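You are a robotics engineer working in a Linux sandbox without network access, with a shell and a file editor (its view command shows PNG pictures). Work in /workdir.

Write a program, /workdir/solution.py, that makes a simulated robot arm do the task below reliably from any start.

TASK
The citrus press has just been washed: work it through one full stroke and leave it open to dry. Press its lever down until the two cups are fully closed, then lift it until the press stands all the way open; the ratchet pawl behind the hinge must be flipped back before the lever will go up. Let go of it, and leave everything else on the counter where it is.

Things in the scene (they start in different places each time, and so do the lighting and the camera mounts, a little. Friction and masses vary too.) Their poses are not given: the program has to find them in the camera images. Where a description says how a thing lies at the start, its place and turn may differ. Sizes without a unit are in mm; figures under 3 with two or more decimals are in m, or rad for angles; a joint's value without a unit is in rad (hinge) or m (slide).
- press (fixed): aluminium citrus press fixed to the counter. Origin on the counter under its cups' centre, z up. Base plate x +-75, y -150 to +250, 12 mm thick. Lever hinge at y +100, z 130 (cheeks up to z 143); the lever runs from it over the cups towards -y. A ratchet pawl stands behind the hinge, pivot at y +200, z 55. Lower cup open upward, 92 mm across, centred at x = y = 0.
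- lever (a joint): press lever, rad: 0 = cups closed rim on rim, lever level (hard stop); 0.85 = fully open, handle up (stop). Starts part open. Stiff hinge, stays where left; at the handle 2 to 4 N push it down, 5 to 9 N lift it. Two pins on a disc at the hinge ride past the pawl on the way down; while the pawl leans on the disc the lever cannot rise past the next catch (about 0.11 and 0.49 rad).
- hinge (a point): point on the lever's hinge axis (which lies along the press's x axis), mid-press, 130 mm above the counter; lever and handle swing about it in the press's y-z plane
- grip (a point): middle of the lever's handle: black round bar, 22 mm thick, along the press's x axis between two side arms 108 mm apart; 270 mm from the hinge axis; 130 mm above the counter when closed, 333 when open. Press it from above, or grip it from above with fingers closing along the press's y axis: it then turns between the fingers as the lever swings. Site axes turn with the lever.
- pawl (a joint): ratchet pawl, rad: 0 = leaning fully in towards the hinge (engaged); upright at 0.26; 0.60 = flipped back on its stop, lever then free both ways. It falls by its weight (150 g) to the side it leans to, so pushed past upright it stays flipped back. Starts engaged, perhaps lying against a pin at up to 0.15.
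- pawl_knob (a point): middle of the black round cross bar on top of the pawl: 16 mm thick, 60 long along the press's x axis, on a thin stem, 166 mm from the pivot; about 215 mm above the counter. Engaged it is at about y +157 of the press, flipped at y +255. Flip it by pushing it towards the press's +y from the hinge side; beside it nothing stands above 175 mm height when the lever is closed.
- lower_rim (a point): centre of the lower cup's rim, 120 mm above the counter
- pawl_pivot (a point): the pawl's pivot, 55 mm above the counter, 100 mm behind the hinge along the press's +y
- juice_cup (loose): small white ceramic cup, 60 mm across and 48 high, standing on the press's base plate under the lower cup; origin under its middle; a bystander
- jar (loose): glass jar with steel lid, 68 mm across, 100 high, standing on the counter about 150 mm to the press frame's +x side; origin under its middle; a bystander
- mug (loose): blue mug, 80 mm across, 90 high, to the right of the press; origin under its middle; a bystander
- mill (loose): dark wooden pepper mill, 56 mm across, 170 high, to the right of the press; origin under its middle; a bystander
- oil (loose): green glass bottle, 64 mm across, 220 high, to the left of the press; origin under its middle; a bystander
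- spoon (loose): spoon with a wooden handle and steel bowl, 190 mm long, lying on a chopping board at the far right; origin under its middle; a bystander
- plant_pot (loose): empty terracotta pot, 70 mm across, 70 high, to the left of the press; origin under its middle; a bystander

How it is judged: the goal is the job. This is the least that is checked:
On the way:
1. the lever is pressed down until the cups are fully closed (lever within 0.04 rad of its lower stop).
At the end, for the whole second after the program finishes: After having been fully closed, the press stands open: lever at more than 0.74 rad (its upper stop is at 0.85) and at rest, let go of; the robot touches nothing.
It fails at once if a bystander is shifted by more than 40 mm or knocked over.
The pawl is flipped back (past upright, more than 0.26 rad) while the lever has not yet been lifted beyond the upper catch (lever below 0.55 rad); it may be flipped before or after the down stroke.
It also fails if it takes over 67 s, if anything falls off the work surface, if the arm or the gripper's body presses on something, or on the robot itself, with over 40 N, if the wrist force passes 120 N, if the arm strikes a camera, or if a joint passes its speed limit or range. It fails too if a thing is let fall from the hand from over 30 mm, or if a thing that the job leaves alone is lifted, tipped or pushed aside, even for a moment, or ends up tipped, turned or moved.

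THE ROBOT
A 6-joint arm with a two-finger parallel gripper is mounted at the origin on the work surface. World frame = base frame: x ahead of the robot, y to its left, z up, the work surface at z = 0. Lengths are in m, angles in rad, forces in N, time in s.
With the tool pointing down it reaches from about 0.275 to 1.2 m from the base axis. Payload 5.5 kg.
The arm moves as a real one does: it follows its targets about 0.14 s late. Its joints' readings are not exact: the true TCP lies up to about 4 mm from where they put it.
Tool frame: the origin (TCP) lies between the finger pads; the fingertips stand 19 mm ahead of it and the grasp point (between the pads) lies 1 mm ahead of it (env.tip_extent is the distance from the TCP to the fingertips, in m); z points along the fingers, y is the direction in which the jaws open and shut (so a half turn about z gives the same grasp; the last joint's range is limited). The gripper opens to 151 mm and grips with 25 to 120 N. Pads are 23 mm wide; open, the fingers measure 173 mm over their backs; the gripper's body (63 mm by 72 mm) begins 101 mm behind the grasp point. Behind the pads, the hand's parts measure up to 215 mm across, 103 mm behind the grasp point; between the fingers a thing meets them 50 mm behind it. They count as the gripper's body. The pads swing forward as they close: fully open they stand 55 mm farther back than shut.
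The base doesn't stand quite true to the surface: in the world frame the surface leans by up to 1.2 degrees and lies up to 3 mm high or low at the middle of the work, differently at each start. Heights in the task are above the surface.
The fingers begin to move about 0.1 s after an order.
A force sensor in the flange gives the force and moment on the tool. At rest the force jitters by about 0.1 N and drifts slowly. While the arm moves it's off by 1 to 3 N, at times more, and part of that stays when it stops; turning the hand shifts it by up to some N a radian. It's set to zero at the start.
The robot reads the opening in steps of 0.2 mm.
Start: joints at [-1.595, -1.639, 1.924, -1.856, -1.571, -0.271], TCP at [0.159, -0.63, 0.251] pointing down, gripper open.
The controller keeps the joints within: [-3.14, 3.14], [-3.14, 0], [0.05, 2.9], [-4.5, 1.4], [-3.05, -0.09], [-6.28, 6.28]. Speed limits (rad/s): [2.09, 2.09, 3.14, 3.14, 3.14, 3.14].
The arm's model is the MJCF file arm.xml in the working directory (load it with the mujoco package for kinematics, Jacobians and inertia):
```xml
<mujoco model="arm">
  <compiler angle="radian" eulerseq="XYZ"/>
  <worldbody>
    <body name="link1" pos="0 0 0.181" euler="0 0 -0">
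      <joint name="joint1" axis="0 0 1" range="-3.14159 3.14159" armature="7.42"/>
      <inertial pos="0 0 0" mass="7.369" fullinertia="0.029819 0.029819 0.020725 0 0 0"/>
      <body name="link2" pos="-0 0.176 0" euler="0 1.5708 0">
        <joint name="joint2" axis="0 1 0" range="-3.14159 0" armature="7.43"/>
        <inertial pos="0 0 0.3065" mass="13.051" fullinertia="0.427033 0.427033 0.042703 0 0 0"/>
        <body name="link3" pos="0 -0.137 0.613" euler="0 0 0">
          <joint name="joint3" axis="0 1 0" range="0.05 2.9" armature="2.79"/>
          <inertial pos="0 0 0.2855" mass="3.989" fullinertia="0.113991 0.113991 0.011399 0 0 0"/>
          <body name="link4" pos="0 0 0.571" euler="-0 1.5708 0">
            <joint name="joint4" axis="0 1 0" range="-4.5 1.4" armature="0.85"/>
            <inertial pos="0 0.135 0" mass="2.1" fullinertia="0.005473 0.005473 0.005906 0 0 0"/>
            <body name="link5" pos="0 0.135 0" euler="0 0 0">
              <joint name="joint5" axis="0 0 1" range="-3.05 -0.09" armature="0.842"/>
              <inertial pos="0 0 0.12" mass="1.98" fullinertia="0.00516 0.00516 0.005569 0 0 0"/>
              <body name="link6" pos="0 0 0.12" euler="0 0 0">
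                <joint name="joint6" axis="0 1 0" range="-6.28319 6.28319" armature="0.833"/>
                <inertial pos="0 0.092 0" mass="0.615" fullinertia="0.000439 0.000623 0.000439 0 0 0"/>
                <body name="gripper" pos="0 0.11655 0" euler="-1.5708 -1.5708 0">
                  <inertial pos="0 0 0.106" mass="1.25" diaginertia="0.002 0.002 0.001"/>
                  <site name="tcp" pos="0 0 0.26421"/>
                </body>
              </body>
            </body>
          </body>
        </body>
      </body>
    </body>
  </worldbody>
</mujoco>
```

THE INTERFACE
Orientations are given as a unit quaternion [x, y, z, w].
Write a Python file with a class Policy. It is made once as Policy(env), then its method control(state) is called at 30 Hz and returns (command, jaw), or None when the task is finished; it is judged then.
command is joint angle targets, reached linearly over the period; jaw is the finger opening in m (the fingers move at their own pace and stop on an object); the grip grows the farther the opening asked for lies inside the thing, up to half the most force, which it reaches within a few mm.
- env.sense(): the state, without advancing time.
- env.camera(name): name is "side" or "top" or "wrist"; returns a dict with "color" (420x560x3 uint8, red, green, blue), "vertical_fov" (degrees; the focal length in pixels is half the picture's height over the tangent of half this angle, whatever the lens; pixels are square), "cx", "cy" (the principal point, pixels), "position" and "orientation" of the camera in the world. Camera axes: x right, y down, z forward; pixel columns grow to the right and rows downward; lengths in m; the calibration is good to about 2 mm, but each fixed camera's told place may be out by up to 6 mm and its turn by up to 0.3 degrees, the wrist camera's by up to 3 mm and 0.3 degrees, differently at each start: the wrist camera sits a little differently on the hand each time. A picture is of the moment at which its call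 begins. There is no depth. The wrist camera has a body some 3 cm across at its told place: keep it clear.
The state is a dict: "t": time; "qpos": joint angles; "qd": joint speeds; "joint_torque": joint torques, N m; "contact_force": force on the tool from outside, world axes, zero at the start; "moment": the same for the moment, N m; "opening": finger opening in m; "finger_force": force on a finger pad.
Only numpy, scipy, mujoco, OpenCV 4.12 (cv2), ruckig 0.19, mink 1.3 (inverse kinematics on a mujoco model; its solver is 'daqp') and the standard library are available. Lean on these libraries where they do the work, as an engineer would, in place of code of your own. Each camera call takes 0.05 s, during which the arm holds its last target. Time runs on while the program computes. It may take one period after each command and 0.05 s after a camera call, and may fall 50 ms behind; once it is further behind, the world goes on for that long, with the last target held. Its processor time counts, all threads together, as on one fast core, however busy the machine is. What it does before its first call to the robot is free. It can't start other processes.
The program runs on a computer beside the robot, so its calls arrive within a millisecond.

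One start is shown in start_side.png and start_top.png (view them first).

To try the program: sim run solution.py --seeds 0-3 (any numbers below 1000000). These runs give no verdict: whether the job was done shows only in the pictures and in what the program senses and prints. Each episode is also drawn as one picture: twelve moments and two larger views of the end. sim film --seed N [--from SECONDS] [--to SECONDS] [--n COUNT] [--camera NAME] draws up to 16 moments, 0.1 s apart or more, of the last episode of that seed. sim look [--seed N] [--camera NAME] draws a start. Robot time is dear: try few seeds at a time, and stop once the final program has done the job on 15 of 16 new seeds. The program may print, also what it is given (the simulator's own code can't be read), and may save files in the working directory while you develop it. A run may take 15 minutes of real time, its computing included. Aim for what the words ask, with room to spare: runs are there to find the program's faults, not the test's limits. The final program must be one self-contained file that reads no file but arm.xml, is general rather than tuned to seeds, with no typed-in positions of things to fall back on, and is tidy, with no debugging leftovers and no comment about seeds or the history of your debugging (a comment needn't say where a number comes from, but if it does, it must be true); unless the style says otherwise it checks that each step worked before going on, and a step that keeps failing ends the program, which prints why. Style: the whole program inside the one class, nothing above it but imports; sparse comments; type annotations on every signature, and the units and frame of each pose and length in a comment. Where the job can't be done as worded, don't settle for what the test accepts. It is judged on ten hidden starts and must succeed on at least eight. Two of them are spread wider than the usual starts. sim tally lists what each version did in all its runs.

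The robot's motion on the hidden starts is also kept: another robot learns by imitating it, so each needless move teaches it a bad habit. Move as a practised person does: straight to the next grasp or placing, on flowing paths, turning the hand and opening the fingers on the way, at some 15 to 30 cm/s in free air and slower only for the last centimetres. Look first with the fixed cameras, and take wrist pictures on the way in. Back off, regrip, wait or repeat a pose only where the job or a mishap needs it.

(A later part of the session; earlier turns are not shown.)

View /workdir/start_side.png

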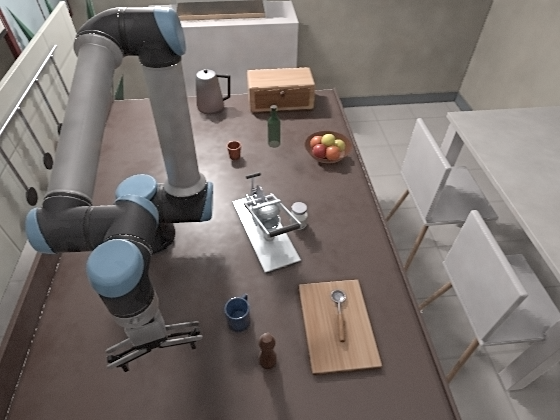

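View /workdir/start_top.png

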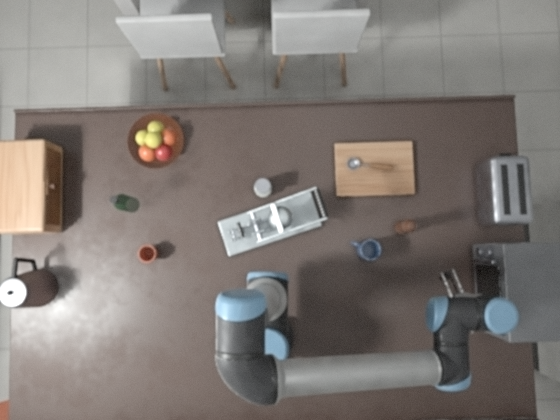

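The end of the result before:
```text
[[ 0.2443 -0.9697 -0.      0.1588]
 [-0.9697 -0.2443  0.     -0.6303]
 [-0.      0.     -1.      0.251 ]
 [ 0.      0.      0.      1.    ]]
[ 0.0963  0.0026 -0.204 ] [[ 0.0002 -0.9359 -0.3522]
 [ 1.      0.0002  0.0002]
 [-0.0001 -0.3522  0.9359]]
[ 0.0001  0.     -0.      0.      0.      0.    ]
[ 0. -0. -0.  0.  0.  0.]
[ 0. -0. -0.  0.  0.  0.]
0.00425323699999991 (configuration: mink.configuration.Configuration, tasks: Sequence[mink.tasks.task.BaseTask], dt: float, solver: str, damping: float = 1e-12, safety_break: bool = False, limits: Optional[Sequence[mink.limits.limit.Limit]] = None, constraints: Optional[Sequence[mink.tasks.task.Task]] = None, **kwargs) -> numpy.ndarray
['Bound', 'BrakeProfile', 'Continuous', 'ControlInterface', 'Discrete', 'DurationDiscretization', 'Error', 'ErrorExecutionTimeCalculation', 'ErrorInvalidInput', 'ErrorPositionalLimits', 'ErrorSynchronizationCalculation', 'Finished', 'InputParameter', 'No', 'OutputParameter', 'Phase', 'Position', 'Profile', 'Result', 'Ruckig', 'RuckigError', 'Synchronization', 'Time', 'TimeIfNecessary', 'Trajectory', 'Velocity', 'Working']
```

```bash
cd /workdir; cat > solution.py <<'E'
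from collections.abc import Callable, Generator
from dataclasses import dataclass
from typing import Any

import cv2
import mink
import mujoco
import numpy as np
from ruckig import InputParameter, Ruckig, Trajectory
from scipy.interpolate import BPoly
from scipy.linalg import cholesky
from scipy.ndimage import gaussian_filter1d
from scipy.optimize import least_squares
from scipy.spatial.transform import Rotation


class Policy:
    """Presses the lever shut with the fingertips, flips the pawl, then grips and lifts the lever.

    Lengths are in m, angles in rad, forces in N, times in s. Points are in the press frame
    (origin on the counter under the cups, +y from handle to pawl, z up) unless marked world.
    """

    Command = tuple[np.ndarray, float]  # joint targets (rad), finger opening (m)
    Steps = Generator[Command, None, Any]
    Path = Callable[[float], np.ndarray]  # 0..1 -> TCP position (m, press frame)

    PERIOD = 1 / 30
    TRIES = 3
    X, Y, Z = np.eye(3)

    # The press (m, rad, press frame).
    PLATE_CENTRE = np.array([0.0, 0.05, 0.012])
    PLATE_HALF = np.array([0.075, 0.2])
    HINGE = np.array([0.0, 0.1, 0.13])
    PIVOT = np.array([0.0, 0.2, 0.055])
    LEVER_LENGTH, LEVER_OPEN, LEVER_HALF_WIDTH = 0.27, 0.85, 0.07
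    PAWL_LENGTH, PAWL_UPRIGHT, PAWL_BACK = 0.166, 0.26, 0.6

    # The estimate: press origin (m, world), its lean about world x and y and its yaw (rad),
    # lever and pawl angles (rad), then the error in each camera's told place (m, world).
    YAW, LEVER, PAWL = 5, 6, 7
    CAMERAS = ("top", "side", "wrist")
    PRIOR = np.array([0.1, 0.1, 0.003, 0.01, 0.01, 0.5, 0.3, 0.3] + [0.006] * 6 + [0.0015] * 3)
    BARS = {LEVER: (0.011, 0.044), PAWL: (0.008, 0.025)}  # radius, half length looked at (m)

    # The hand (m).
    FINGER_THICKNESS = 0.011
    PUSH_OPENING, CLEAR_OPENING, GRIP_OPENING = 0.008, 0.06, 0.019
    HOVER = 0.015  # fingertips above the handle at the end of an approach
    GRIP_DEPTH = 0.005  # handle behind the TCP when gripped

    # Speeds (m/s) and forces (N).
    FREE, STROKE, TOUCH, CREEP = 0.3, 0.15, 0.07, 0.015
    STOP_FORCE, JAM_FORCE = 10.0, 30.0

    @dataclass
    class View:
        camera: int
        grey: np.ndarray
        eye: np.ndarray  # m, world
        axes: np.ndarray  # camera to world
        focal: float  # px
        centre: np.ndarray  # px

    def __init__(self, env: Any) -> None:
        cv2.setNumThreads(1)
        self.env = env
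        model = mujoco.MjModel.from_xml_path("arm.xml")
        self.target = mink.Configuration(model)
        self.measured = mink.Configuration(model)
        self.task = mink.FrameTask("tcp", "site", position_cost=1.0, orientation_cost=1.0)
        self.limits = [mink.ConfigurationLimit(model)]
        self.fit = np.zeros(len(self.PRIOR))
        self.covariance = np.diag(self.PRIOR**2)
        self.aim = self.fit.copy()  # follows the fit smoothly; paths are laid out in it
        self.seen: dict[int, bool] = {}  # whether the latest look found each bar
        self.point = np.zeros(3)  # TCP target (m, press frame)
        self.give = np.zeros(3)  # yielded to contact forces (m, press frame)
        self.speed = 0.0  # m/s along the path
        self.clock = 0.0  # s into the present path
        self.heading = 0.0  # hand's yaw (rad, world)
        self.half_turns = 0
        self.jaw = self.PUSH_OPENING
        self.tare = np.zeros(3)  # N, world
        self.state: dict[str, Any] = {}
        self.script = self.job()

    def control(self, state: dict[str, Any]) -> Command | None:
        self.state = state
        try:
            return next(self.script, None)
        except RuntimeError as error:
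            print(f"Giving up: {error}.")
            return None

    # ---- The job ----

    def job(self) -> Steps:
        self.locate_press()
        self.take_over()
        for step in (self.close_press, self.open_press):
            for _ in range(self.TRIES):
                fault = yield from step()
                if not fault:
                    break
                print(f"{step.__name__}: {fault}.")
            else:
                raise RuntimeError(fault)
        print("The press was closed fully and now stands open.")

    def close_press(self) -> Steps:
        """Pushes the handle down to its stop. Returns a fault, or None."""
        self.jaw = self.PUSH_OPENING
        yield from self.approach_handle(looks=[0.22, 0.1], turn=True)
        if not self.seen[self.LEVER]:
            yield from self.rise()
            return "the wrist camera does not see the handle"
        start = self.aim[self.LEVER]
        above = self.Z * (self.BARS[self.LEVER][0] + self.env.tip_extent)
        self.tare = self.state["contact_force"]

        def jammed(_left: float) -> bool:
            return self.force()[2] > self.JAM_FORCE

        def stopped(_left: float) -> bool:
            return self.force()[2] > self.STOP_FORCE

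        touch = self.curve(self.point, self.bar(self.LEVER, start) + above)
        hit = ((yield from self.travel(touch, self.STROKE, self.TOUCH, jammed))
               or (yield from self.travel(self.arc(start, 0.025, above), self.STROKE, self.CREEP, jammed))
               or (yield from self.travel(self.arc(0.025, -0.05, above), self.CREEP, 0.0, stopped)))
        angle = self.lever_angle(self.tcp() - above)
        self.joint_moved(self.LEVER, max(angle, 0.0))
        if hit and abs(angle) < 0.035:
            return None
        yield from self.rise()
        return f"the lever stuck at {angle:.2f} rad" if hit else "the lever's stop was not felt"

    def open_press(self) -> Steps:
        """Frees the lever, lifts it to its stop and lets go. Returns a fault, or None."""
        if not (self.seen[self.PAWL] and self.fit[self.PAWL] > self.PAWL_UPRIGHT):
            yield from self.flip_pawl()
        yield from self.approach_handle(looks=[0.28, 0.12], opening=self.CLEAR_OPENING)
        if not (self.seen[self.PAWL] and self.fit[self.PAWL] > self.PAWL_UPRIGHT):
            return "the pawl is not flipped back"
        fault = (yield from self.grip_handle()) or (yield from self.lift_lever())
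        yield from self.let_go()
        if not fault and not (self.seen[self.LEVER] and self.fit[self.LEVER] > self.LEVER_OPEN - 0.06):
            return "the lever is not seen standing open"
        return fault

    def flip_pawl(self) -> Steps:
        """Carries the knob well past upright on the back of a finger."""
        self.jaw = self.PUSH_OPENING
        reach = self.BARS[self.PAWL][0] + self.FINGER_THICKNESS + self.PUSH_OPENING / 2
        behind = self.Z * (self.env.tip_extent - 0.012) - self.Y * reach
        near = self.bar(self.PAWL, 0.0) + behind - 0.005 * self.Y
        far = self.bar(self.PAWL, self.PAWL_BACK - 0.13) + behind
        over = self.Z * max(near[2] + 0.02, self.point[2])
        path = self.curve(self.point, self.point * (1 - self.Z) + over, over, near - 0.05 * self.Y, near)

        def jammed(_left: float) -> bool:
            return self.force()[1] < -self.JAM_FORCE / 2

        if not (yield from self.travel(path, self.FREE, self.TOUCH * 1.4, jammed)):
            yield from self.travel(self.curve(near, far), self.TOUCH * 1.4, 0.0, jammed)
        self.joint_moved(self.PAWL, self.PAWL_BACK)

    def approach_handle(self, looks: list[float], turn: bool = False, opening: float | None = None) -> Steps:
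        """Swoops to just above the handle, taking wrist pictures at `looks` (m) before arrival."""
        start, heading = self.point.copy(), self.heading
        above = self.Z * (self.BARS[self.LEVER][0] + self.env.tip_extent + self.HOVER)
        self.seen = dict.fromkeys(self.BARS, False)

        def path(u: float) -> np.ndarray:
            end = self.bar(self.LEVER, self.aim[self.LEVER]) + above
            leave = start + 0.3 * (end - start)
            leave[2] = max(start[2], end[2]) + 0.04
            return self.curve(start, leave, end + 0.13 * self.Z, end + 0.06 * self.Z, end)(u)

        length = self.lengths(path)[-1]

        def on_the_way(left: float) -> bool:
            if turn:
                share = np.clip((length - left) / (0.85 * length), 0.0, 1.0)
                share = share * share * (3 - 2 * share)
                self.heading = heading + share * (self.aim[self.YAW] + np.pi * self.half_turns - heading)
            if opening and length - left > 0.04:
                self.jaw = opening
            if looks and left < looks[0]:
                looks.pop(0)
                self.look()
            return False

        yield from self.travel(path, self.FREE, self.TOUCH, on_the_way)

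    def grip_handle(self) -> Steps:
        self.tare = self.state["contact_force"]
        grasp = self.bar(self.LEVER, self.fit[self.LEVER]) - self.GRIP_DEPTH * self.Z

        def landed(left: float) -> bool:
            if left < 0.008:
                self.jaw = self.GRIP_OPENING
            return self.force()[2] > self.STOP_FORCE

        if (yield from self.travel(self.curve(self.point, grasp), self.STROKE, 0.0, landed)):
            return "the fingers landed on something"
        for _ in range(round(1.5 / self.PERIOD)):
            self.comply(self.Y)
            yield self.command()
            if self.holding():
                return None
        return "the handle is not between the fingers"

    def lift_lever(self) -> Steps:
        start = self.fit[self.LEVER]
        near, past = self.LEVER_OPEN - 0.03, self.LEVER_OPEN + 0.08
        below = self.point - self.bar(self.LEVER, start)
        radius = self.BARS[self.LEVER][0]
        pulls: list[float] = []
        angle = start

        def arc(first: float, last: float) -> Policy.Path:
            def path(u: float) -> np.ndarray:
                at = first + u * (last - first)
                # The turning handle rolls down the pads, so the hand rises that much further.
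                return self.bar(self.LEVER, at) + below + radius * (at - start) * self.Z
            return path

        def pull() -> float:
            nonlocal angle
            angle = self.lever_angle(self.tcp() - below - radius * (angle - start) * self.Z)
            radial = (self.bar(self.LEVER, angle) - self.HINGE) / self.LEVER_LENGTH
            self.comply(radial)
            return -self.force() @ np.cross(radial, self.X)

        def jammed(_left: float) -> bool:
            pulls.append(pull())
            return pulls[-1] > self.JAM_FORCE or not self.holding()

        def stopped(_left: float) -> bool:
            return pull() > np.median(pulls[-20:]) + self.STOP_FORCE or not self.holding()

        hit = ((yield from self.travel(arc(start, near), self.STROKE, self.CREEP, jammed))
               or (yield from self.travel(arc(near, past), self.CREEP, 0.0, stopped)))
        self.joint_moved(self.LEVER, min(angle, self.LEVER_OPEN))
        if not self.holding():
            return "the handle slipped out"
        if hit and angle < self.LEVER_OPEN - 0.06:
            self.seen[self.PAWL] = False
            return f"the lever stuck at {angle:.2f} rad"
        return None

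    def let_go(self) -> Steps:
        self.point = self.point + self.give
        self.give = np.zeros(3)
        self.jaw = self.CLEAR_OPENING
        for _ in range(round(1.0 / self.PERIOD)):
            yield self.command()
            if self.state["opening"] > 2 * self.BARS[self.LEVER][0] + 0.008:
                break
        else:
            raise RuntimeError("the fingers do not open")
        yield from self.rise()
        self.seen[self.LEVER] = False
        self.look()

    def rise(self) -> Steps:
        yield from self.travel(self.curve(self.point, self.point + 0.08 * self.Z), self.FREE)

    # ---- Geometry of the press ----

    def press_axes(self, fit: np.ndarray) -> np.ndarray:
        """Rotation from the press frame to the world."""
        return cv2.Rodrigues(np.array([fit[3], fit[4], 0.0]))[0] @ cv2.Rodrigues(fit[self.YAW] * self.Z)[0]

    def bar(self, joint: int, angle: float | np.ndarray) -> np.ndarray:
        """Middle of the lever's handle or the pawl's knob (m, press frame) at the joint's angle."""
        angle = np.asarray(angle)[..., None]
        if joint == self.LEVER:
            return self.HINGE + self.LEVER_LENGTH * (np.sin(angle) * self.Z - np.cos(angle) * self.Y)
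        lean = angle - self.PAWL_UPRIGHT
        return self.PIVOT + self.PAWL_LENGTH * (np.sin(lean) * self.Y + np.cos(lean) * self.Z)

    def lever_angle(self, handle: np.ndarray) -> float:
        """Lever angle (rad) that puts the handle at this point (m, press frame)."""
        return float(np.arctan2(handle[2] - self.HINGE[2], self.HINGE[1] - handle[1]))

    # ---- Motion ----

    def take_over(self) -> None:
        """Starts from the arm's pose, and picks the grasp that needs the least turn of the wrist."""
        self.aim = self.fit.copy()
        self.target.update(self.state["qpos"])
        hand = self.target.get_transform_frame_to_world("tcp", "site").as_matrix()
        self.point = self.tcp()
        self.heading = np.arctan2(hand[1, 0], hand[0, 0])
        swing = np.arctan2(self.fit[1], self.fit[0]) - np.arctan2(hand[1, 3], hand[0, 3])
        self.half_turns = round((self.heading + swing - self.fit[self.YAW]) / np.pi)

    def tcp(self) -> np.ndarray:
        """Measured TCP position (m, press frame)."""
        self.measured.update(self.state["qpos"])
        position = self.measured.get_transform_frame_to_world("tcp", "site").translation()
        return (position - self.aim[:3]) @ self.press_axes(self.aim)

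    def force(self) -> np.ndarray:
        """Force on the hand (N, press frame)."""
        return (self.state["contact_force"] - self.tare) @ self.press_axes(self.aim)

    def holding(self) -> bool:
        return self.state["finger_force"] > 10.0 and abs(self.state["opening"] - 2 * self.BARS[self.LEVER][0]) < 0.005

    def comply(self, direction: np.ndarray) -> None:
        """Yields to the force along a unit direction (press frame), beyond the sensor's error."""
        force = self.force() @ direction
        speed = np.clip(0.0002 * (force - np.clip(force, -3.0, 3.0)), -0.02, 0.02)
        self.give = self.give + speed * self.PERIOD * direction

    def command(self) -> Command:
        self.aim += 0.25 * (self.fit - self.aim)
        position = self.aim[:3] + self.press_axes(self.aim) @ (self.point + self.give)
        down = mink.SO3.from_z_radians(self.heading) @ mink.SO3.from_x_radians(np.pi)
        self.task.set_target(mink.SE3.from_rotation_and_translation(down, position))
        for _ in range(2):
            step = mink.solve_ik(self.target, [self.task], 1.0, "daqp", damping=1e-6, limits=self.limits)
            self.target.integrate_inplace(step, 1.0)
        if np.linalg.norm(self.task.compute_error(self.target)) > 0.01:
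            raise RuntimeError("the press is out of the arm's reach")
        return self.target.q, self.jaw

    def curve(self, *points: np.ndarray) -> Path:
        """Bezier curve with these control points (m, press frame)."""
        return BPoly(np.array(points)[:, None], [0.0, 1.0])

    def arc(self, first: float, last: float, offset: np.ndarray) -> Path:
        """The handle's path between two lever angles (rad), moved by `offset` (m, press frame)."""
        def path(u: float) -> np.ndarray:
            return self.bar(self.LEVER, first + u * (last - first)) + offset
        return path

    def lengths(self, path: Path) -> np.ndarray:
        """Distance along the path (m) at evenly spaced values of its parameter."""
        points = [path(u) for u in np.linspace(0.0, 1.0, 100)]
        return np.r_[0.0, np.cumsum(np.linalg.norm(np.diff(points, axis=0), axis=1))]

    def travel(self, path: Path, speed: float, end_speed: float = 0.0,
               watch: Callable[[float], bool] | None = None) -> Steps:
        """Follows a path (speeds in m/s). `watch` gets the distance left (m) each period;
        if it answers True the hand halts and True is returned."""
        lengths = self.lengths(path)
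        plan, profile = InputParameter(1), Trajectory(1)
        plan.current_velocity = [self.speed]
        plan.target_position, plan.target_velocity = [lengths[-1]], [end_speed]
        plan.max_velocity, plan.max_acceleration, plan.max_jerk = [speed], [0.7], [5.0]
        Ruckig(1).calculate(plan, profile)
        while self.clock < profile.duration:
            done = profile.at_time(self.clock)[0][0]
            if watch and watch(lengths[-1] - done):
                self.speed, self.clock = 0.0, 0.0
                return True
            self.point = path(np.interp(done, lengths, np.linspace(0.0, 1.0, len(lengths))))
            yield self.command()
            self.clock += self.PERIOD
        self.point, self.speed = path(1.0), end_speed
        self.clock -= profile.duration
        return False

    # ---- Vision ----

    def locate_press(self) -> None:
        """Finds the press and its two joint angles with the fixed cameras."""
        for _ in range(self.TRIES):
            views = [self.picture("top"), self.picture("side")]
            self.fit = self.search_plate(views)
            self.covariance = np.diag(self.PRIOR**2)
            plate, _ = self.refine(views, [], reaches=[0.016, 0.01])
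            turned = plate.copy()
            turned[:3] += 2 * self.PLATE_CENTRE[1] * self.press_axes(plate)[:, 1]
            turned[self.YAW] += np.pi
            scores = [[self.search_bar(views, fit, joint) for joint in self.BARS] for fit in (plate, turned)]
            best = int(sum(scores[1]) > sum(scores[0]))
            if min(scores[best]) > 0.25:
                self.fit = (plate, turned)[best]
                self.fit[8:] = 0.0
                self.fit, self.covariance = self.refine(views, list(self.BARS), reaches=[0.01, 0.006])
                return
        raise RuntimeError("the fixed cameras do not show the press")

    def look(self) -> None:
        """Improves the estimate with a wrist picture, and notes which bars it shows."""
        views = [self.picture("wrist")]
        found = []
        for joint in self.BARS:
            trial = self.fit.copy()
            if self.search_bar(views, trial, joint) > 0.4:
                found.append(joint)
                self.seen[joint] = True
                if abs(trial[joint] - self.fit[joint]) > 0.1:
                    self.joint_moved(joint, trial[joint])
        self.fit, self.covariance = self.refine(views, found, reaches=[0.01, 0.005, 0.003])

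    def joint_moved(self, joint: int, angle: float) -> None:
        self.fit[joint] = angle
        self.covariance[joint, :] = self.covariance[:, joint] = 0.0
        self.covariance[joint, joint] = 0.05**2

    def picture(self, name: str) -> View:
        shot = self.env.camera(name)
        grey = np.log(shot["color"][..., 1].astype(np.float32) + 30.0)
        focal = len(grey) / 2 / np.tan(np.radians(shot["vertical_fov"]) / 2)
        if name == "wrist":
            grey[200:] = np.nan  # the hand
        return self.View(self.CAMERAS.index(name), grey, np.asarray(shot["position"]),
                         Rotation.from_quat(shot["orientation"]).as_matrix(), focal,
                         np.array([shot["cx"], shot["cy"]]))

    def eye(self, view: View, fit: np.ndarray) -> np.ndarray:
        """The camera's place (m, press frame)."""
        return (view.eye + fit[8:].reshape(-1, 3)[view.camera] - fit[:3]) @ self.press_axes(fit)

    def sample(self, view: View, fit: np.ndarray, points: np.ndarray) -> np.ndarray:
        """Log brightness at points (m, press frame); NaN where the picture does not show them."""
        local = (points.reshape(-1, points.shape[-2], 3) - self.eye(view, fit)) @ (self.press_axes(fit).T @ view.axes)
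        pixels = (local[..., :2] / local[..., 2:] * view.focal + view.centre).astype(np.float32)
        return cv2.remap(view.grey, pixels, None, cv2.INTER_LINEAR, borderValue=np.nan).reshape(points.shape[:-1])

    def search_plate(self, views: list[View]) -> np.ndarray:
        """An estimate holding the plate's rough place and its yaw, up to a half turn."""
        fit = np.zeros(len(self.PRIOR))

        def plan_view(view: Policy.View, centre: np.ndarray, cell: float, cells: int) -> np.ndarray:
            ticks = cell * np.arange(-cells, cells + 1)
            return self.sample(view, fit, centre + ticks[:, None] * self.X + ticks[:, None, None] * self.Y)

        def outside(yaw: float, cell: float) -> np.ndarray:
            cells = int(0.24 / cell)
            x, y = np.meshgrid(*[cell * np.arange(-cells, cells + 1)] * 2)
            across, along = x * np.cos(yaw) + y * np.sin(yaw), y * np.cos(yaw) - x * np.sin(yaw)
            return np.maximum(abs(across) - self.PLATE_HALF[0], abs(along) - self.PLATE_HALF[1])

        def slopes(image: np.ndarray) -> np.ndarray:
            return np.nan_to_num(np.dstack(np.gradient(image))).astype(np.float32)

        def best_match(image: np.ndarray, templates: list[np.ndarray], cell: float) -> tuple[int, np.ndarray]:
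            scores = np.array([cv2.matchTemplate(image, template, cv2.TM_CCORR) for template in templates])
            index, row, column = np.unravel_index(scores.argmax(), scores.shape)
            return index, cell * np.array([column - scores.shape[2] // 2, row - scores.shape[1] // 2, 0.0])

        # A bright oblong anywhere under the top camera, then its outline in both pictures.
        centre = views[0].eye * (1 - self.Z) + self.PLATE_CENTRE * self.Z
        yaws = np.radians(np.arange(-90, 90, 10))
        templates = []
        for yaw in yaws:
            distance = outside(yaw, 0.015)
            inner, ring = abs(distance + 0.02) < 0.02, abs(distance - 0.015) < 0.015
            templates.append((inner / inner.sum() - ring / ring.sum()).astype(np.float32))
        image = plan_view(views[0], centre, 0.015, 52)
        index, shift = best_match(np.nan_to_num(image, nan=np.nanmedian(image)), templates, 0.015)
        centre, yaws = centre + shift, yaws[index] + np.radians(np.arange(-16, 17, 2))
        edges = [slopes(plan_view(view, centre, 0.006, 48)) for view in views]
        image = sum(edge / np.hypot(np.linalg.norm(edge, axis=2, keepdims=True), 0.05) for edge in edges)
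        templates = [slopes(np.clip(0.5 - outside(yaw, 0.006) / 0.006, 0.0, 1.0)) for yaw in yaws]
        index, shift = best_match(image, templates, 0.006)
        fit[self.YAW], fit[self.LEVER] = yaws[index], self.LEVER_OPEN / 2
        fit[:3] = centre + shift - self.press_axes(fit) @ self.PLATE_CENTRE
        return fit

    def search_bar(self, views: list[View], fit: np.ndarray, joint: int) -> float:
        """Sets the joint's angle in `fit` to where a dark bar shows best; returns how well, up to 1."""
        radius, half = self.BARS[joint]
        angles = np.arange(0.0, (self.LEVER_OPEN if joint == self.LEVER else self.PAWL_BACK) + 0.005, 0.01)
        centres = self.bar(joint, angles)
        scores = np.zeros(len(angles))
        for view in views:
            across = np.cross(self.X, self.eye(view, fit) - centres)
            across *= radius / np.linalg.norm(across, axis=1, keepdims=True)
            section = centres[:, None] + np.array([-1.6, -0.5, 0.5, 1.6])[:, None] * across[:, None]
            grey = self.sample(view, fit, section[:, :, None] + np.linspace(-half, half, 12)[:, None] * self.X)
            sides = np.nan_to_num(np.tanh((grey[:, [0, 3]] - grey[:, [1, 2]]) / 0.25)).mean(axis=2)
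            scores += (sides.min(axis=1) + sides.mean(axis=1)) / 2
        fit[joint] = angles[scores.argmax()]
        return scores.max() / len(views)

    def outline(self, view: View, fit: np.ndarray, joints: list[int]) -> np.ndarray:
        """Points on the edges of the plate and bars. Each row: the joint it rides on (0 for none),
        its place from that part's middle (m), the edge's direction and its brighter side (press frame)."""
        eye, rows = self.eye(view, fit), []
        for sign in (-1, 1):
            half_x, half_y = self.PLATE_HALF
            edges = [(0, sign * half_x * self.X, self.Y, -sign * self.X, half_y - 0.01, 24),
                     (0, sign * half_y * self.Y, self.X, -sign * self.Y, half_x - 0.01, 12)]
            for joint in joints:
                radius, half = self.BARS[joint]
                across = sign * np.cross(self.X, eye - self.bar(joint, fit[joint]))
                across /= np.linalg.norm(across)
                edges.append((joint, radius * across, self.X, across, half, 12))
            for joint, middle, along, bright, half, count in edges:
                row = np.tile(np.r_[joint, middle, along, bright], (count, 1))
                row[:, 1:4] += np.linspace(-half, half, count)[:, None] * along
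                rows.append(row)
        rows = np.vstack(rows)

        # Leave out the plate's edges where they pass behind the lever.
        radial = (self.bar(self.LEVER, fit[self.LEVER]) - self.HINGE) / self.LEVER_LENGTH
        normal, rays = np.cross(radial, self.X), self.place(rows, fit) - eye
        cut = eye - self.HINGE + rays * ((self.HINGE - eye) @ normal / (rays @ normal))[:, None]
        behind = (abs(cut[:, 0]) < self.LEVER_HALF_WIDTH) & (abs(cut @ radial / self.LEVER_LENGTH - 0.5) < 0.6)
        return rows[(rows[:, 0] > 0) | ~behind]

    def place(self, rows: np.ndarray, fit: np.ndarray) -> np.ndarray:
        """Where outline points lie (m, press frame)."""
        middles = np.zeros((self.PAWL + 1, 3))
        middles[0] = self.PLATE_CENTRE
        for joint in self.BARS:
            middles[joint] = self.bar(joint, fit[joint])
        return middles[rows[:, 0].astype(int)] + rows[:, 1:4]

    def match_edges(self, view: View, fit: np.ndarray, joints: list[int], reach: float) -> np.ndarray:
        """Seeks each outline point's edge within `reach` (m). Adds to its row the plane through camera
        and edge (normal in px/m, world), the camera's told place (m, world) and its number."""
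        rows = self.outline(view, fit, joints)
        points, eye = self.place(rows, fit), self.eye(view, fit)
        normals = np.cross(rows[:, 4:7], points - eye)
        normals *= (np.sign((normals * rows[:, 7:]).sum(axis=1)) / np.linalg.norm(normals, axis=1))[:, None]
        step = 0.25 * np.linalg.norm(eye - self.HINGE) / view.focal
        offsets = step * np.arange(-int(reach / step) - 4, int(reach / step) + 5)
        grey = self.sample(view, fit, points[:, None] + offsets[:, None] * normals[:, None])
        slope = np.nan_to_num(gaussian_filter1d(grey, 2.5, axis=1, order=1, mode="nearest"))
        best = (slope * np.exp(-0.5 * (offsets / reach) ** 2)).argmax(axis=1)
        good = (slope.max(axis=1) > 0.008) & (abs(offsets[best]) < reach) & np.isfinite(grey).all(axis=1)
        rays = points + offsets[best, None] * normals - eye
        planes = np.cross(rows[:, 4:7], rays) @ self.press_axes(fit).T
        planes *= (view.focal / np.linalg.norm(planes, axis=1) / np.linalg.norm(rays, axis=1))[:, None]
        return np.c_[rows[:, :4], planes, np.tile(np.r_[view.eye, view.camera], (len(rows), 1))][good]

    def refine(self, views: list[View], joints: list[int], reaches: list[float]) -> tuple[np.ndarray, np.ndarray]:
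        """The estimate and its covariance, after fitting the model to edges within `reaches` (m)."""
        weights = cholesky(np.linalg.inv(self.covariance))

        def misfit(fit: np.ndarray, rows: np.ndarray) -> np.ndarray:
            points = fit[:3] + self.place(rows, fit) @ self.press_axes(fit).T
            eyes = rows[:, 7:10] + fit[8:].reshape(-1, 3)[rows[:, 10].astype(int)]
            pixels = ((points - eyes) * rows[:, 4:7]).sum(axis=1)
            return np.r_[weights @ (fit - self.fit), 0.7 * pixels / (1 + pixels**2) ** 0.3]

        fit = self.fit
        for reach in reaches:
            rows = np.vstack([self.match_edges(view, fit, joints, reach) for view in views])
            result = least_squares(misfit, fit, x_scale=self.PRIOR, ftol=0.01, max_nfev=6, args=(rows,))
            fit = result.x
        return fit, np.linalg.inv(result.jac.T @ result.jac)
E
cat > off.py <<'E'
import pickle,cv2,numpy as np,time,sys,glob
from solution import Policy
np.set_printoptions(suppress=True,precision=3,linewidth=200)
class Env:
    tip_extent=.019
    def __init__(s,d): s.d=d
    def camera(s,n): return s.d[n]
def draw(P,shot,name,fit,z=3,half=65):
    P.env.d={name:shot}; v=P.picture(name)
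    def pr(pts):
        l=(pts-P.eye(v,fit))@(P.press_axes(fit).T@v.axes); return l[...,:2]/l[...,2:]*v.focal+v.centre
    im=shot['color'][...,::-1]; cen=np.zeros(2,int)
    if half:
        cen=pr(np.array([0,.03,.12])).astype(int)-half; im=im[cen[1]:cen[1]+2*half,cen[0]:cen[0]+2*half]
    im=cv2.resize(im,None,fx=z,fy=z,interpolation=cv2.INTER_CUBIC)
    for q in pr(P.place(P.outline(v,fit,[6,7]),fit)): cv2.circle(im,tuple(((q-cen+.5)*z).astype(int)),1,(0,0,255),-1)
    return im
if __name__=='__main__':
    out=[]
    for i,f in enumerate(sorted(glob.glob('data/s*.pkl'))):
        d=pickle.load(open(f,'rb')); P=Policy(Env(d)); sc=[]; sb=P.search_bar
        P.search_bar=lambda *a:(sc.append(sb(*a)),sc[-1])[1]
        t=time.process_time(); P.locate_press(); t=time.process_time()-t
        print(i,P.fit[:8],np.round(sc,2),np.sqrt(np.diag(P.covariance))[:8],round(t,2))
        out.append(np.vstack([draw(P,d[n],n,P.fit) for n in ('top','side')]))
    for j in range(2): cv2.imwrite(f'/tmp/c{j}.png',np.vstack([np.hstack(out[j*10+k*5:j*10+k*5+5]) for k in range(2)]))
E
python off.py
```

```text
0 [0.555 0.043 0.001 0.014 0.002 0.216 0.639 0.04 ] [0.63 0.8  0.16 0.53] [0.004 0.005 0.003 0.007 0.009 0.006 0.011 0.012] 0.21
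Traceback (most recent call last):
  File "/workdir/off.py", line 23, in <module>
    t=time.process_time(); P.locate_press(); t=time.process_time()-t
                           ~~~~~~~~~~~~~~^^
  File "/workdir/solution.py", line 389, in locate_press
    raise RuntimeError("the fixed cameras do not show the press")
RuntimeError: the fixed cameras do not show the press
```

```bash
cd /workdir; python - <<'E'
t=open('off.py').read()
t=t.replace("t=time.process_time(); P.locate_press(); t=time.process_time()-t","""t=time.process_time()
        try: P.locate_press()
        except RuntimeError as e: print(e)
        t=time.process_time()-t""").replace("np.round(sc,2)","np.round(sc[:4],2)")
open('off.py','w').write(t)
E
python off.py
```

```text
0 [0.555 0.043 0.001 0.014 0.002 0.216 0.639 0.04 ] [0.63 0.8  0.16 0.53] [0.004 0.005 0.003 0.007 0.009 0.006 0.011 0.012] 0.18
the fixed cameras do not show the press
1 [-0.168 -0.313  0.     0.     0.     0.07   0.425  0.   ] [0.04 0.05 0.16 0.01] [0.1   0.1   0.003 0.01  0.01  0.5   0.3   0.3  ] 0.3
2 [ 0.531 -0.023  0.001  0.01   0.002  0.082  0.534  0.072] [0.46 0.79 0.28 0.5 ] [0.004 0.005 0.003 0.007 0.01  0.006 0.012 0.012] 0.2
3 [ 0.454 -0.008 -0.001 -0.006 -0.002  0.342  0.333 -0.014] [0.38 0.79 0.09 0.18] [0.004 0.005 0.003 0.008 0.009 0.007 0.012 0.011] 0.21
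4 [ 0.583  0.012 -0.001 -0.005  0.003 -0.495  0.556  0.087] [0.9  0.78 0.18 0.45] [0.004 0.005 0.003 0.008 0.009 0.006 0.011 0.011] 0.21
5 [ 0.599  0.034  0.001  0.008 -0.001  0.072  0.309 -0.002] [0.89 0.88 0.14 0.41] [0.004 0.005 0.003 0.007 0.01  0.007 0.011 0.011] 0.21
6 [ 0.475  0.064  0.002  0.006 -0.001 -0.003  0.719  0.004] [0.96 0.56 0.1  0.72] [0.004 0.005 0.003 0.007 0.01  0.006 0.011 0.011] 0.16
7 [ 0.611  0.019  0.002  0.011  0.001  0.035  0.411 -0.014] [0.36 0.57 0.09 0.32] [0.004 0.005 0.003 0.007 0.01  0.006 0.011 0.011] 0.17
8 [ 0.515  0.127 -0.    -0.001  0.003  0.557  0.66   0.028] [0.67 0.84 0.15 0.39] [0.004 0.005 0.003 0.008 0.009 0.007 0.012 0.011] 0.19
the fixed cameras do not show the press
9 [-0.146 -0.479  0.     0.     0.     0.035  0.425  0.   ] [0.14 0.18 0.2  0.09] [0.1   0.1   0.003 0.01  0.01  0.5   0.3   0.3  ] 0.33
10 [ 0.457 -0.092  0.001  0.    -0.001 -0.423  0.5    0.083] [0.68 0.8  0.15 0.38] [0.004 0.005 0.003 0.008 0.009 0.006 0.012 0.011] 0.15
11 [ 0.495  0.088 -0.    -0.003 -0.001  0.06   0.349 -0.012] [0.6  0.45 0.1  0.36] [0.004 0.005 0.003 0.007 0.01  0.007 0.012 0.011] 0.2
12 [ 0.513  0.074  0.001  0.003 -0.001 -0.382  0.455  0.077] [0.89 0.82 0.18 0.47] [0.004 0.005 0.003 0.007 0.009 0.006 0.011 0.011] 0.2
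13 [ 0.592  0.115 -0.     0.005  0.002  0.131  0.321  0.007] [0.83 0.86 0.07 0.53] [0.004 0.005 0.003 0.007 0.01  0.007 0.012 0.011] 0.18
the fixed cameras do not show the press
14 [-0.155 -0.343  0.     0.     0.     0.07   0.425  0.   ] [ 0.05 -0.    0.01  0.01] [0.1   0.1   0.003 0.01  0.01  0.5   0.3   0.3  ] 0.31
the fixed cameras do not show the press
15 [-0.144 -0.304  0.     0.     0.     0.07   0.425  0.   ] [0.03 0.1  0.07 0.02] [0.1   0.1   0.003 0.01  0.01  0.5   0.3   0.3  ] 0.29
the fixed cameras do not show the press
16 [-0.159 -0.299  0.     0.     0.     0.07   0.425  0.   ] [0.04 0.15 0.17 0.05] [0.1   0.1   0.003 0.01  0.01  0.5   0.3   0.3  ] 0.27
17 [ 0.491 -0.027 -0.     0.011 -0.001 -0.041  0.381 -0.017] [0.74 0.74 0.15 0.6 ] [0.004 0.005 0.003 0.007 0.01  0.006 0.011 0.011] 0.16
the fixed cameras do not show the press
18 [-0.122 -0.509  0.     0.     0.     0.035  0.425  0.   ] [ 0.01  0.01 -0.01  0.13] [0.1   0.1   0.003 0.01  0.01  0.5   0.3   0.3  ] 0.33
19 [ 0.53   0.149  0.     0.008  0.001  0.165  0.419 -0.006] [0.65 0.28 0.28 0.4 ] [0.004 0.005 0.003 0.007 0.009 0.007 0.011 0.011] 0.14
Traceback (most recent call last):
  File "/workdir/off.py", line 29, in <module>
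    for j in range(2): cv2.imwrite(f'/tmp/c{j}.png',np.vstack([np.hstack(out[j*10+k*5:j*10+k*5+5]) for k in range(2)]))
                                                               ~~~~~~~~~^^^^^^^^^^^^^^^^^^^^^^^^^^
ValueError: all the input array dimensions except for the concatenation axis must match exactly, but along dimension 0, the array at index 0 has size 780 and the array at index 1 has size 678
```

```bash
cd /workdir; python - <<'E'
t=open('solution.py').read()
a=t.index("    def locate_press"); b=t.index("    def look(")
t=t[:a]+'''    def locate_press(self) -> None:
        """Finds the press and its two joint angles with the fixed cameras."""
        for _ in range(self.TRIES):
            views = [self.picture("top"), self.picture("side")]
            for plate in self.search_plate(views):
                trials = []
                for yaw in (plate[self.YAW], plate[self.YAW] + np.pi):
                    self.fit, self.covariance = plate.copy(), np.diag(self.PRIOR**2)
                    self.fit[self.YAW] = yaw
                    self.fit[:3] -= self.press_axes(self.fit) @ self.PLATE_CENTRE
                    fit, _ = self.refine(views, [], reaches=[0.014])
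                    self.bar_score(views, fit)
                    self.fit[:8] = fit[:8]
                    fit, covariance = self.refine(views, list(self.BARS), reaches=[0.01, 0.006])
                    trials.append((self.bar_score(views, fit.copy()), fit, covariance))
                score, self.fit, self.covariance = trials[int(trials[1][0] > trials[0][0])]
                if score > 0.35:
                    return
        raise RuntimeError("the fixed cameras do not show the press")

    def bar_score(self, views: list[View], fit: np.ndarray) -> float:
        """Seeks the handle and the engaged pawl; returns how well both show, up to 1."""
        return (self.search_bar(views, fit, self.LEVER, self.LEVER_OPEN)
                + self.search_bar(views, fit, self.PAWL, self.PAWL_UPRIGHT)) / 2

'''+t[b:]
t=t.replace("""        for joint in self.BARS:
            trial = self.fit.copy()
            if self.search_bar(views, trial, joint) > 0.4:""","""        for joint, limit in ((self.LEVER, self.LEVER_OPEN), (self.PAWL, self.PAWL_BACK)):
            trial = self.fit.copy()
            if self.search_bar(views, trial, joint, limit) > 0.4:""")
t=t.replace("fit: np.ndarray, joint: int) -> float:","fit: np.ndarray, joint: int, limit: float) -> float:")
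t=t.replace("np.arange(0.0, (self.LEVER_OPEN if joint == self.LEVER else self.PAWL_BACK) + 0.005, 0.01)","np.arange(-0.02, limit + 0.025, 0.01)")
a=t.index("        def best_match"); b=t.index("    def search_bar")
t=t[:a]+'''        def match(image: np.ndarray, templates: list[np.ndarray]) -> np.ndarray:
            return np.array([cv2.matchTemplate(image, template, cv2.TM_CCORR) for template in templates])

        def peak(scores: np.ndarray, cell: float) -> tuple[int, np.ndarray]:
            index, row, column = np.unravel_index(scores.argmax(), scores.shape)
            scores[:, max(row - 8, 0):row + 9, max(column - 8, 0):column + 9] = -np.inf
            return index, cell * np.array([column - scores.shape[2] // 2, row - scores.shape[1] // 2, 0.0])

        # Bright oblongs anywhere ahead of the robot, then the outline of each in both pictures.
        ahead = 0.72 * self.X + self.PLATE_CENTRE * self.Z  # m, world
        rough_yaws = np.radians(np.arange(-90, 90, 10))
        templates = []
        for yaw in rough_yaws:
            distance = outside(yaw, 0.015)
            inner, ring = abs(distance + 0.02) < 0.02, abs(distance - 0.015) < 0.015
            templates.append((inner / inner.sum() - ring / ring.sum()).astype(np.float32))
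        image = plan_view(views[0], ahead, 0.015, 48)
        oblongs = match(np.nan_to_num(image, nan=np.nanmedian(image)), templates)
        for _ in range(4):
            index, shift = peak(oblongs, 0.015)
            centre, yaws = ahead + shift, rough_yaws[index] + np.radians(np.arange(-16, 17, 2))
            edges = [slopes(plan_view(view, centre, 0.006, 48)) for view in views]
            image = sum(edge / np.hypot(np.linalg.norm(edge, axis=2, keepdims=True), 0.05) for edge in edges)
            templates = [slopes(np.clip(0.5 - outside(yaw, 0.006) / 0.006, 0.0, 1.0)) for yaw in yaws]
            index, shift = peak(match(image, templates), 0.006)
            plate = world.copy()
            plate[:3], plate[self.YAW], plate[self.LEVER] = centre + shift, yaws[index], self.LEVER_OPEN / 2
            yield plate

'''+t[b:]
t=t.replace('''    def search_plate(self, views: list[View]) -> np.ndarray:
        """An estimate holding the plate's rough place and its yaw, up to a half turn."""
        fit = np.zeros(len(self.PRIOR))''','''    def search_plate(self, views: list[View]) -> Iterator[np.ndarray]:
        """Guesses, best first: estimates holding the plate's centre (m, world) and yaw, up to a half turn."""
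        world = np.zeros(len(self.PRIOR))''').replace("return self.sample(view, fit, centre + ticks","return self.sample(view, world, centre + ticks").replace("Callable, Generator","Callable, Generator, Iterator")
open('solution.py','w').write(t)
E
sed -i 's/sc\[:4\]/sc[:16]/' off.py; python off.py
```

```text
0 [0.555 0.043 0.001 0.013 0.002 0.216 0.637 0.04 ] [0.64 0.78 0.63 0.84 0.16 0.31 0.17 0.34] [0.004 0.005 0.003 0.007 0.009 0.006 0.011 0.012] 0.21
1 [ 0.509  0.086 -0.001 -0.002  0.    -0.104  0.434 -0.006] [0.85 0.6  0.88 0.67 0.19 0.17 0.19 0.17] [0.004 0.005 0.003 0.007 0.01  0.008 0.011 0.011] 0.24
2 [ 0.531 -0.023  0.001  0.01   0.002  0.082  0.535  0.073] [0.47 0.81 0.54 0.89 0.28 0.5  0.27 0.51] [0.004 0.005 0.003 0.007 0.01  0.006 0.012 0.012] 0.24
3 [ 0.454 -0.008 -0.001 -0.006 -0.002  0.342  0.332 -0.015] [0.41 0.89 0.52 0.9  0.1  0.03 0.1  0.03] [0.004 0.005 0.003 0.008 0.009 0.007 0.012 0.011] 0.23
4 [ 0.583  0.012 -0.001 -0.005  0.003 -0.495  0.557  0.088] [0.9  0.74 0.9  0.79 0.19 0.41 0.19 0.41] [0.004 0.005 0.003 0.008 0.009 0.006 0.011 0.011] 0.23
5 [ 0.599  0.034  0.001  0.008 -0.001  0.072  0.31   0.   ] [0.89 0.88 0.89 0.9  0.22 0.12 0.21 0.11] [0.004 0.005 0.003 0.007 0.01  0.007 0.011 0.011] 0.22
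6 [ 0.475  0.064  0.002  0.006 -0.001 -0.003  0.719  0.004] [0.96 0.68 0.96 0.66 0.19 0.72 0.2  0.71] [0.004 0.005 0.003 0.007 0.01  0.006 0.011 0.011] 0.26
7 [ 0.611  0.019  0.002  0.012  0.001  0.036  0.412 -0.014] [0.39 0.74 0.65 0.87 0.16 0.11 0.2  0.11] [0.004 0.005 0.003 0.007 0.01  0.007 0.011 0.011] 0.24
8 [ 0.515  0.126 -0.    -0.     0.003  0.557  0.661  0.029] [0.67 0.83 0.68 0.85 0.12 0.06 0.13 0.1 ] [0.004 0.005 0.003 0.008 0.009 0.007 0.012 0.012] 0.21
9 [ 0.456  0.08   0.    -0.     0.     0.089  0.601  0.074] [0.91 0.84 0.9  0.89 0.23 0.45 0.24 0.45] [0.004 0.005 0.003 0.007 0.01  0.006 0.011 0.011] 0.2
10 [ 0.457 -0.092  0.001  0.    -0.    -0.422  0.499  0.082] [0.66 0.8  0.69 0.82 0.15 0.22 0.15 0.22] [0.004 0.005 0.003 0.008 0.009 0.006 0.012 0.011] 0.29
11 [ 0.495  0.088 -0.    -0.004 -0.001  0.061  0.348 -0.013] [0.6  0.77 0.6  0.77 0.13 0.06 0.13 0.06] [0.004 0.005 0.003 0.007 0.01  0.007 0.012 0.011] 0.28
12 [ 0.513  0.074  0.     0.003 -0.002 -0.382  0.455  0.078] [0.89 0.81 0.88 0.8  0.18 0.07 0.18 0.06] [0.004 0.005 0.003 0.007 0.009 0.006 0.011 0.011] 0.25
13 [ 0.592  0.115 -0.     0.005  0.002  0.131  0.322  0.007] [0.84 0.87 0.87 0.82 0.14 0.1  0.13 0.1 ] [0.004 0.005 0.003 0.007 0.01  0.007 0.012 0.011] 0.22
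14 [ 0.584 -0.082 -0.001 -0.004  0.001 -0.156  0.564  0.082] [0.53 0.88 0.54 0.88 0.2  0.49 0.2  0.49] [0.004 0.005 0.003 0.007 0.01  0.006 0.011 0.012] 0.2
15 [ 0.492  0.055 -0.     0.008 -0.004 -0.343  0.532  0.08 ] [0.87 0.88 0.86 0.87 0.18 0.48 0.18 0.47] [0.004 0.005 0.003 0.007 0.009 0.006 0.011 0.011] 0.25
16 [ 0.643  0.059  0.    -0.008 -0.004  0.41   0.55   0.084] [0.85 0.62 0.91 0.74 0.14 0.46 0.14 0.47] [0.004 0.005 0.003 0.008 0.009 0.007 0.013 0.012] 0.2
17 [ 0.491 -0.027 -0.     0.01  -0.001 -0.041  0.38  -0.017] [0.73 0.85 0.77 0.89 0.15 0.23 0.15 0.23] [0.004 0.005 0.003 0.007 0.01  0.006 0.011 0.011] 0.18
18 [ 0.58  -0.02   0.001  0.004 -0.01  -0.673  0.696 -0.005] [0.62 0.66 0.72 0.73 0.16 0.24 0.16 0.28] [0.004 0.005 0.003 0.008 0.009 0.006 0.011 0.012] 0.19
19 [ 0.53   0.149  0.     0.009  0.001  0.165  0.42  -0.008] [0.65 0.75 0.66 0.76 0.28 0.08 0.42 0.08] [0.004 0.005 0.003 0.007 0.009 0.007 0.012 0.011] 0.23
```

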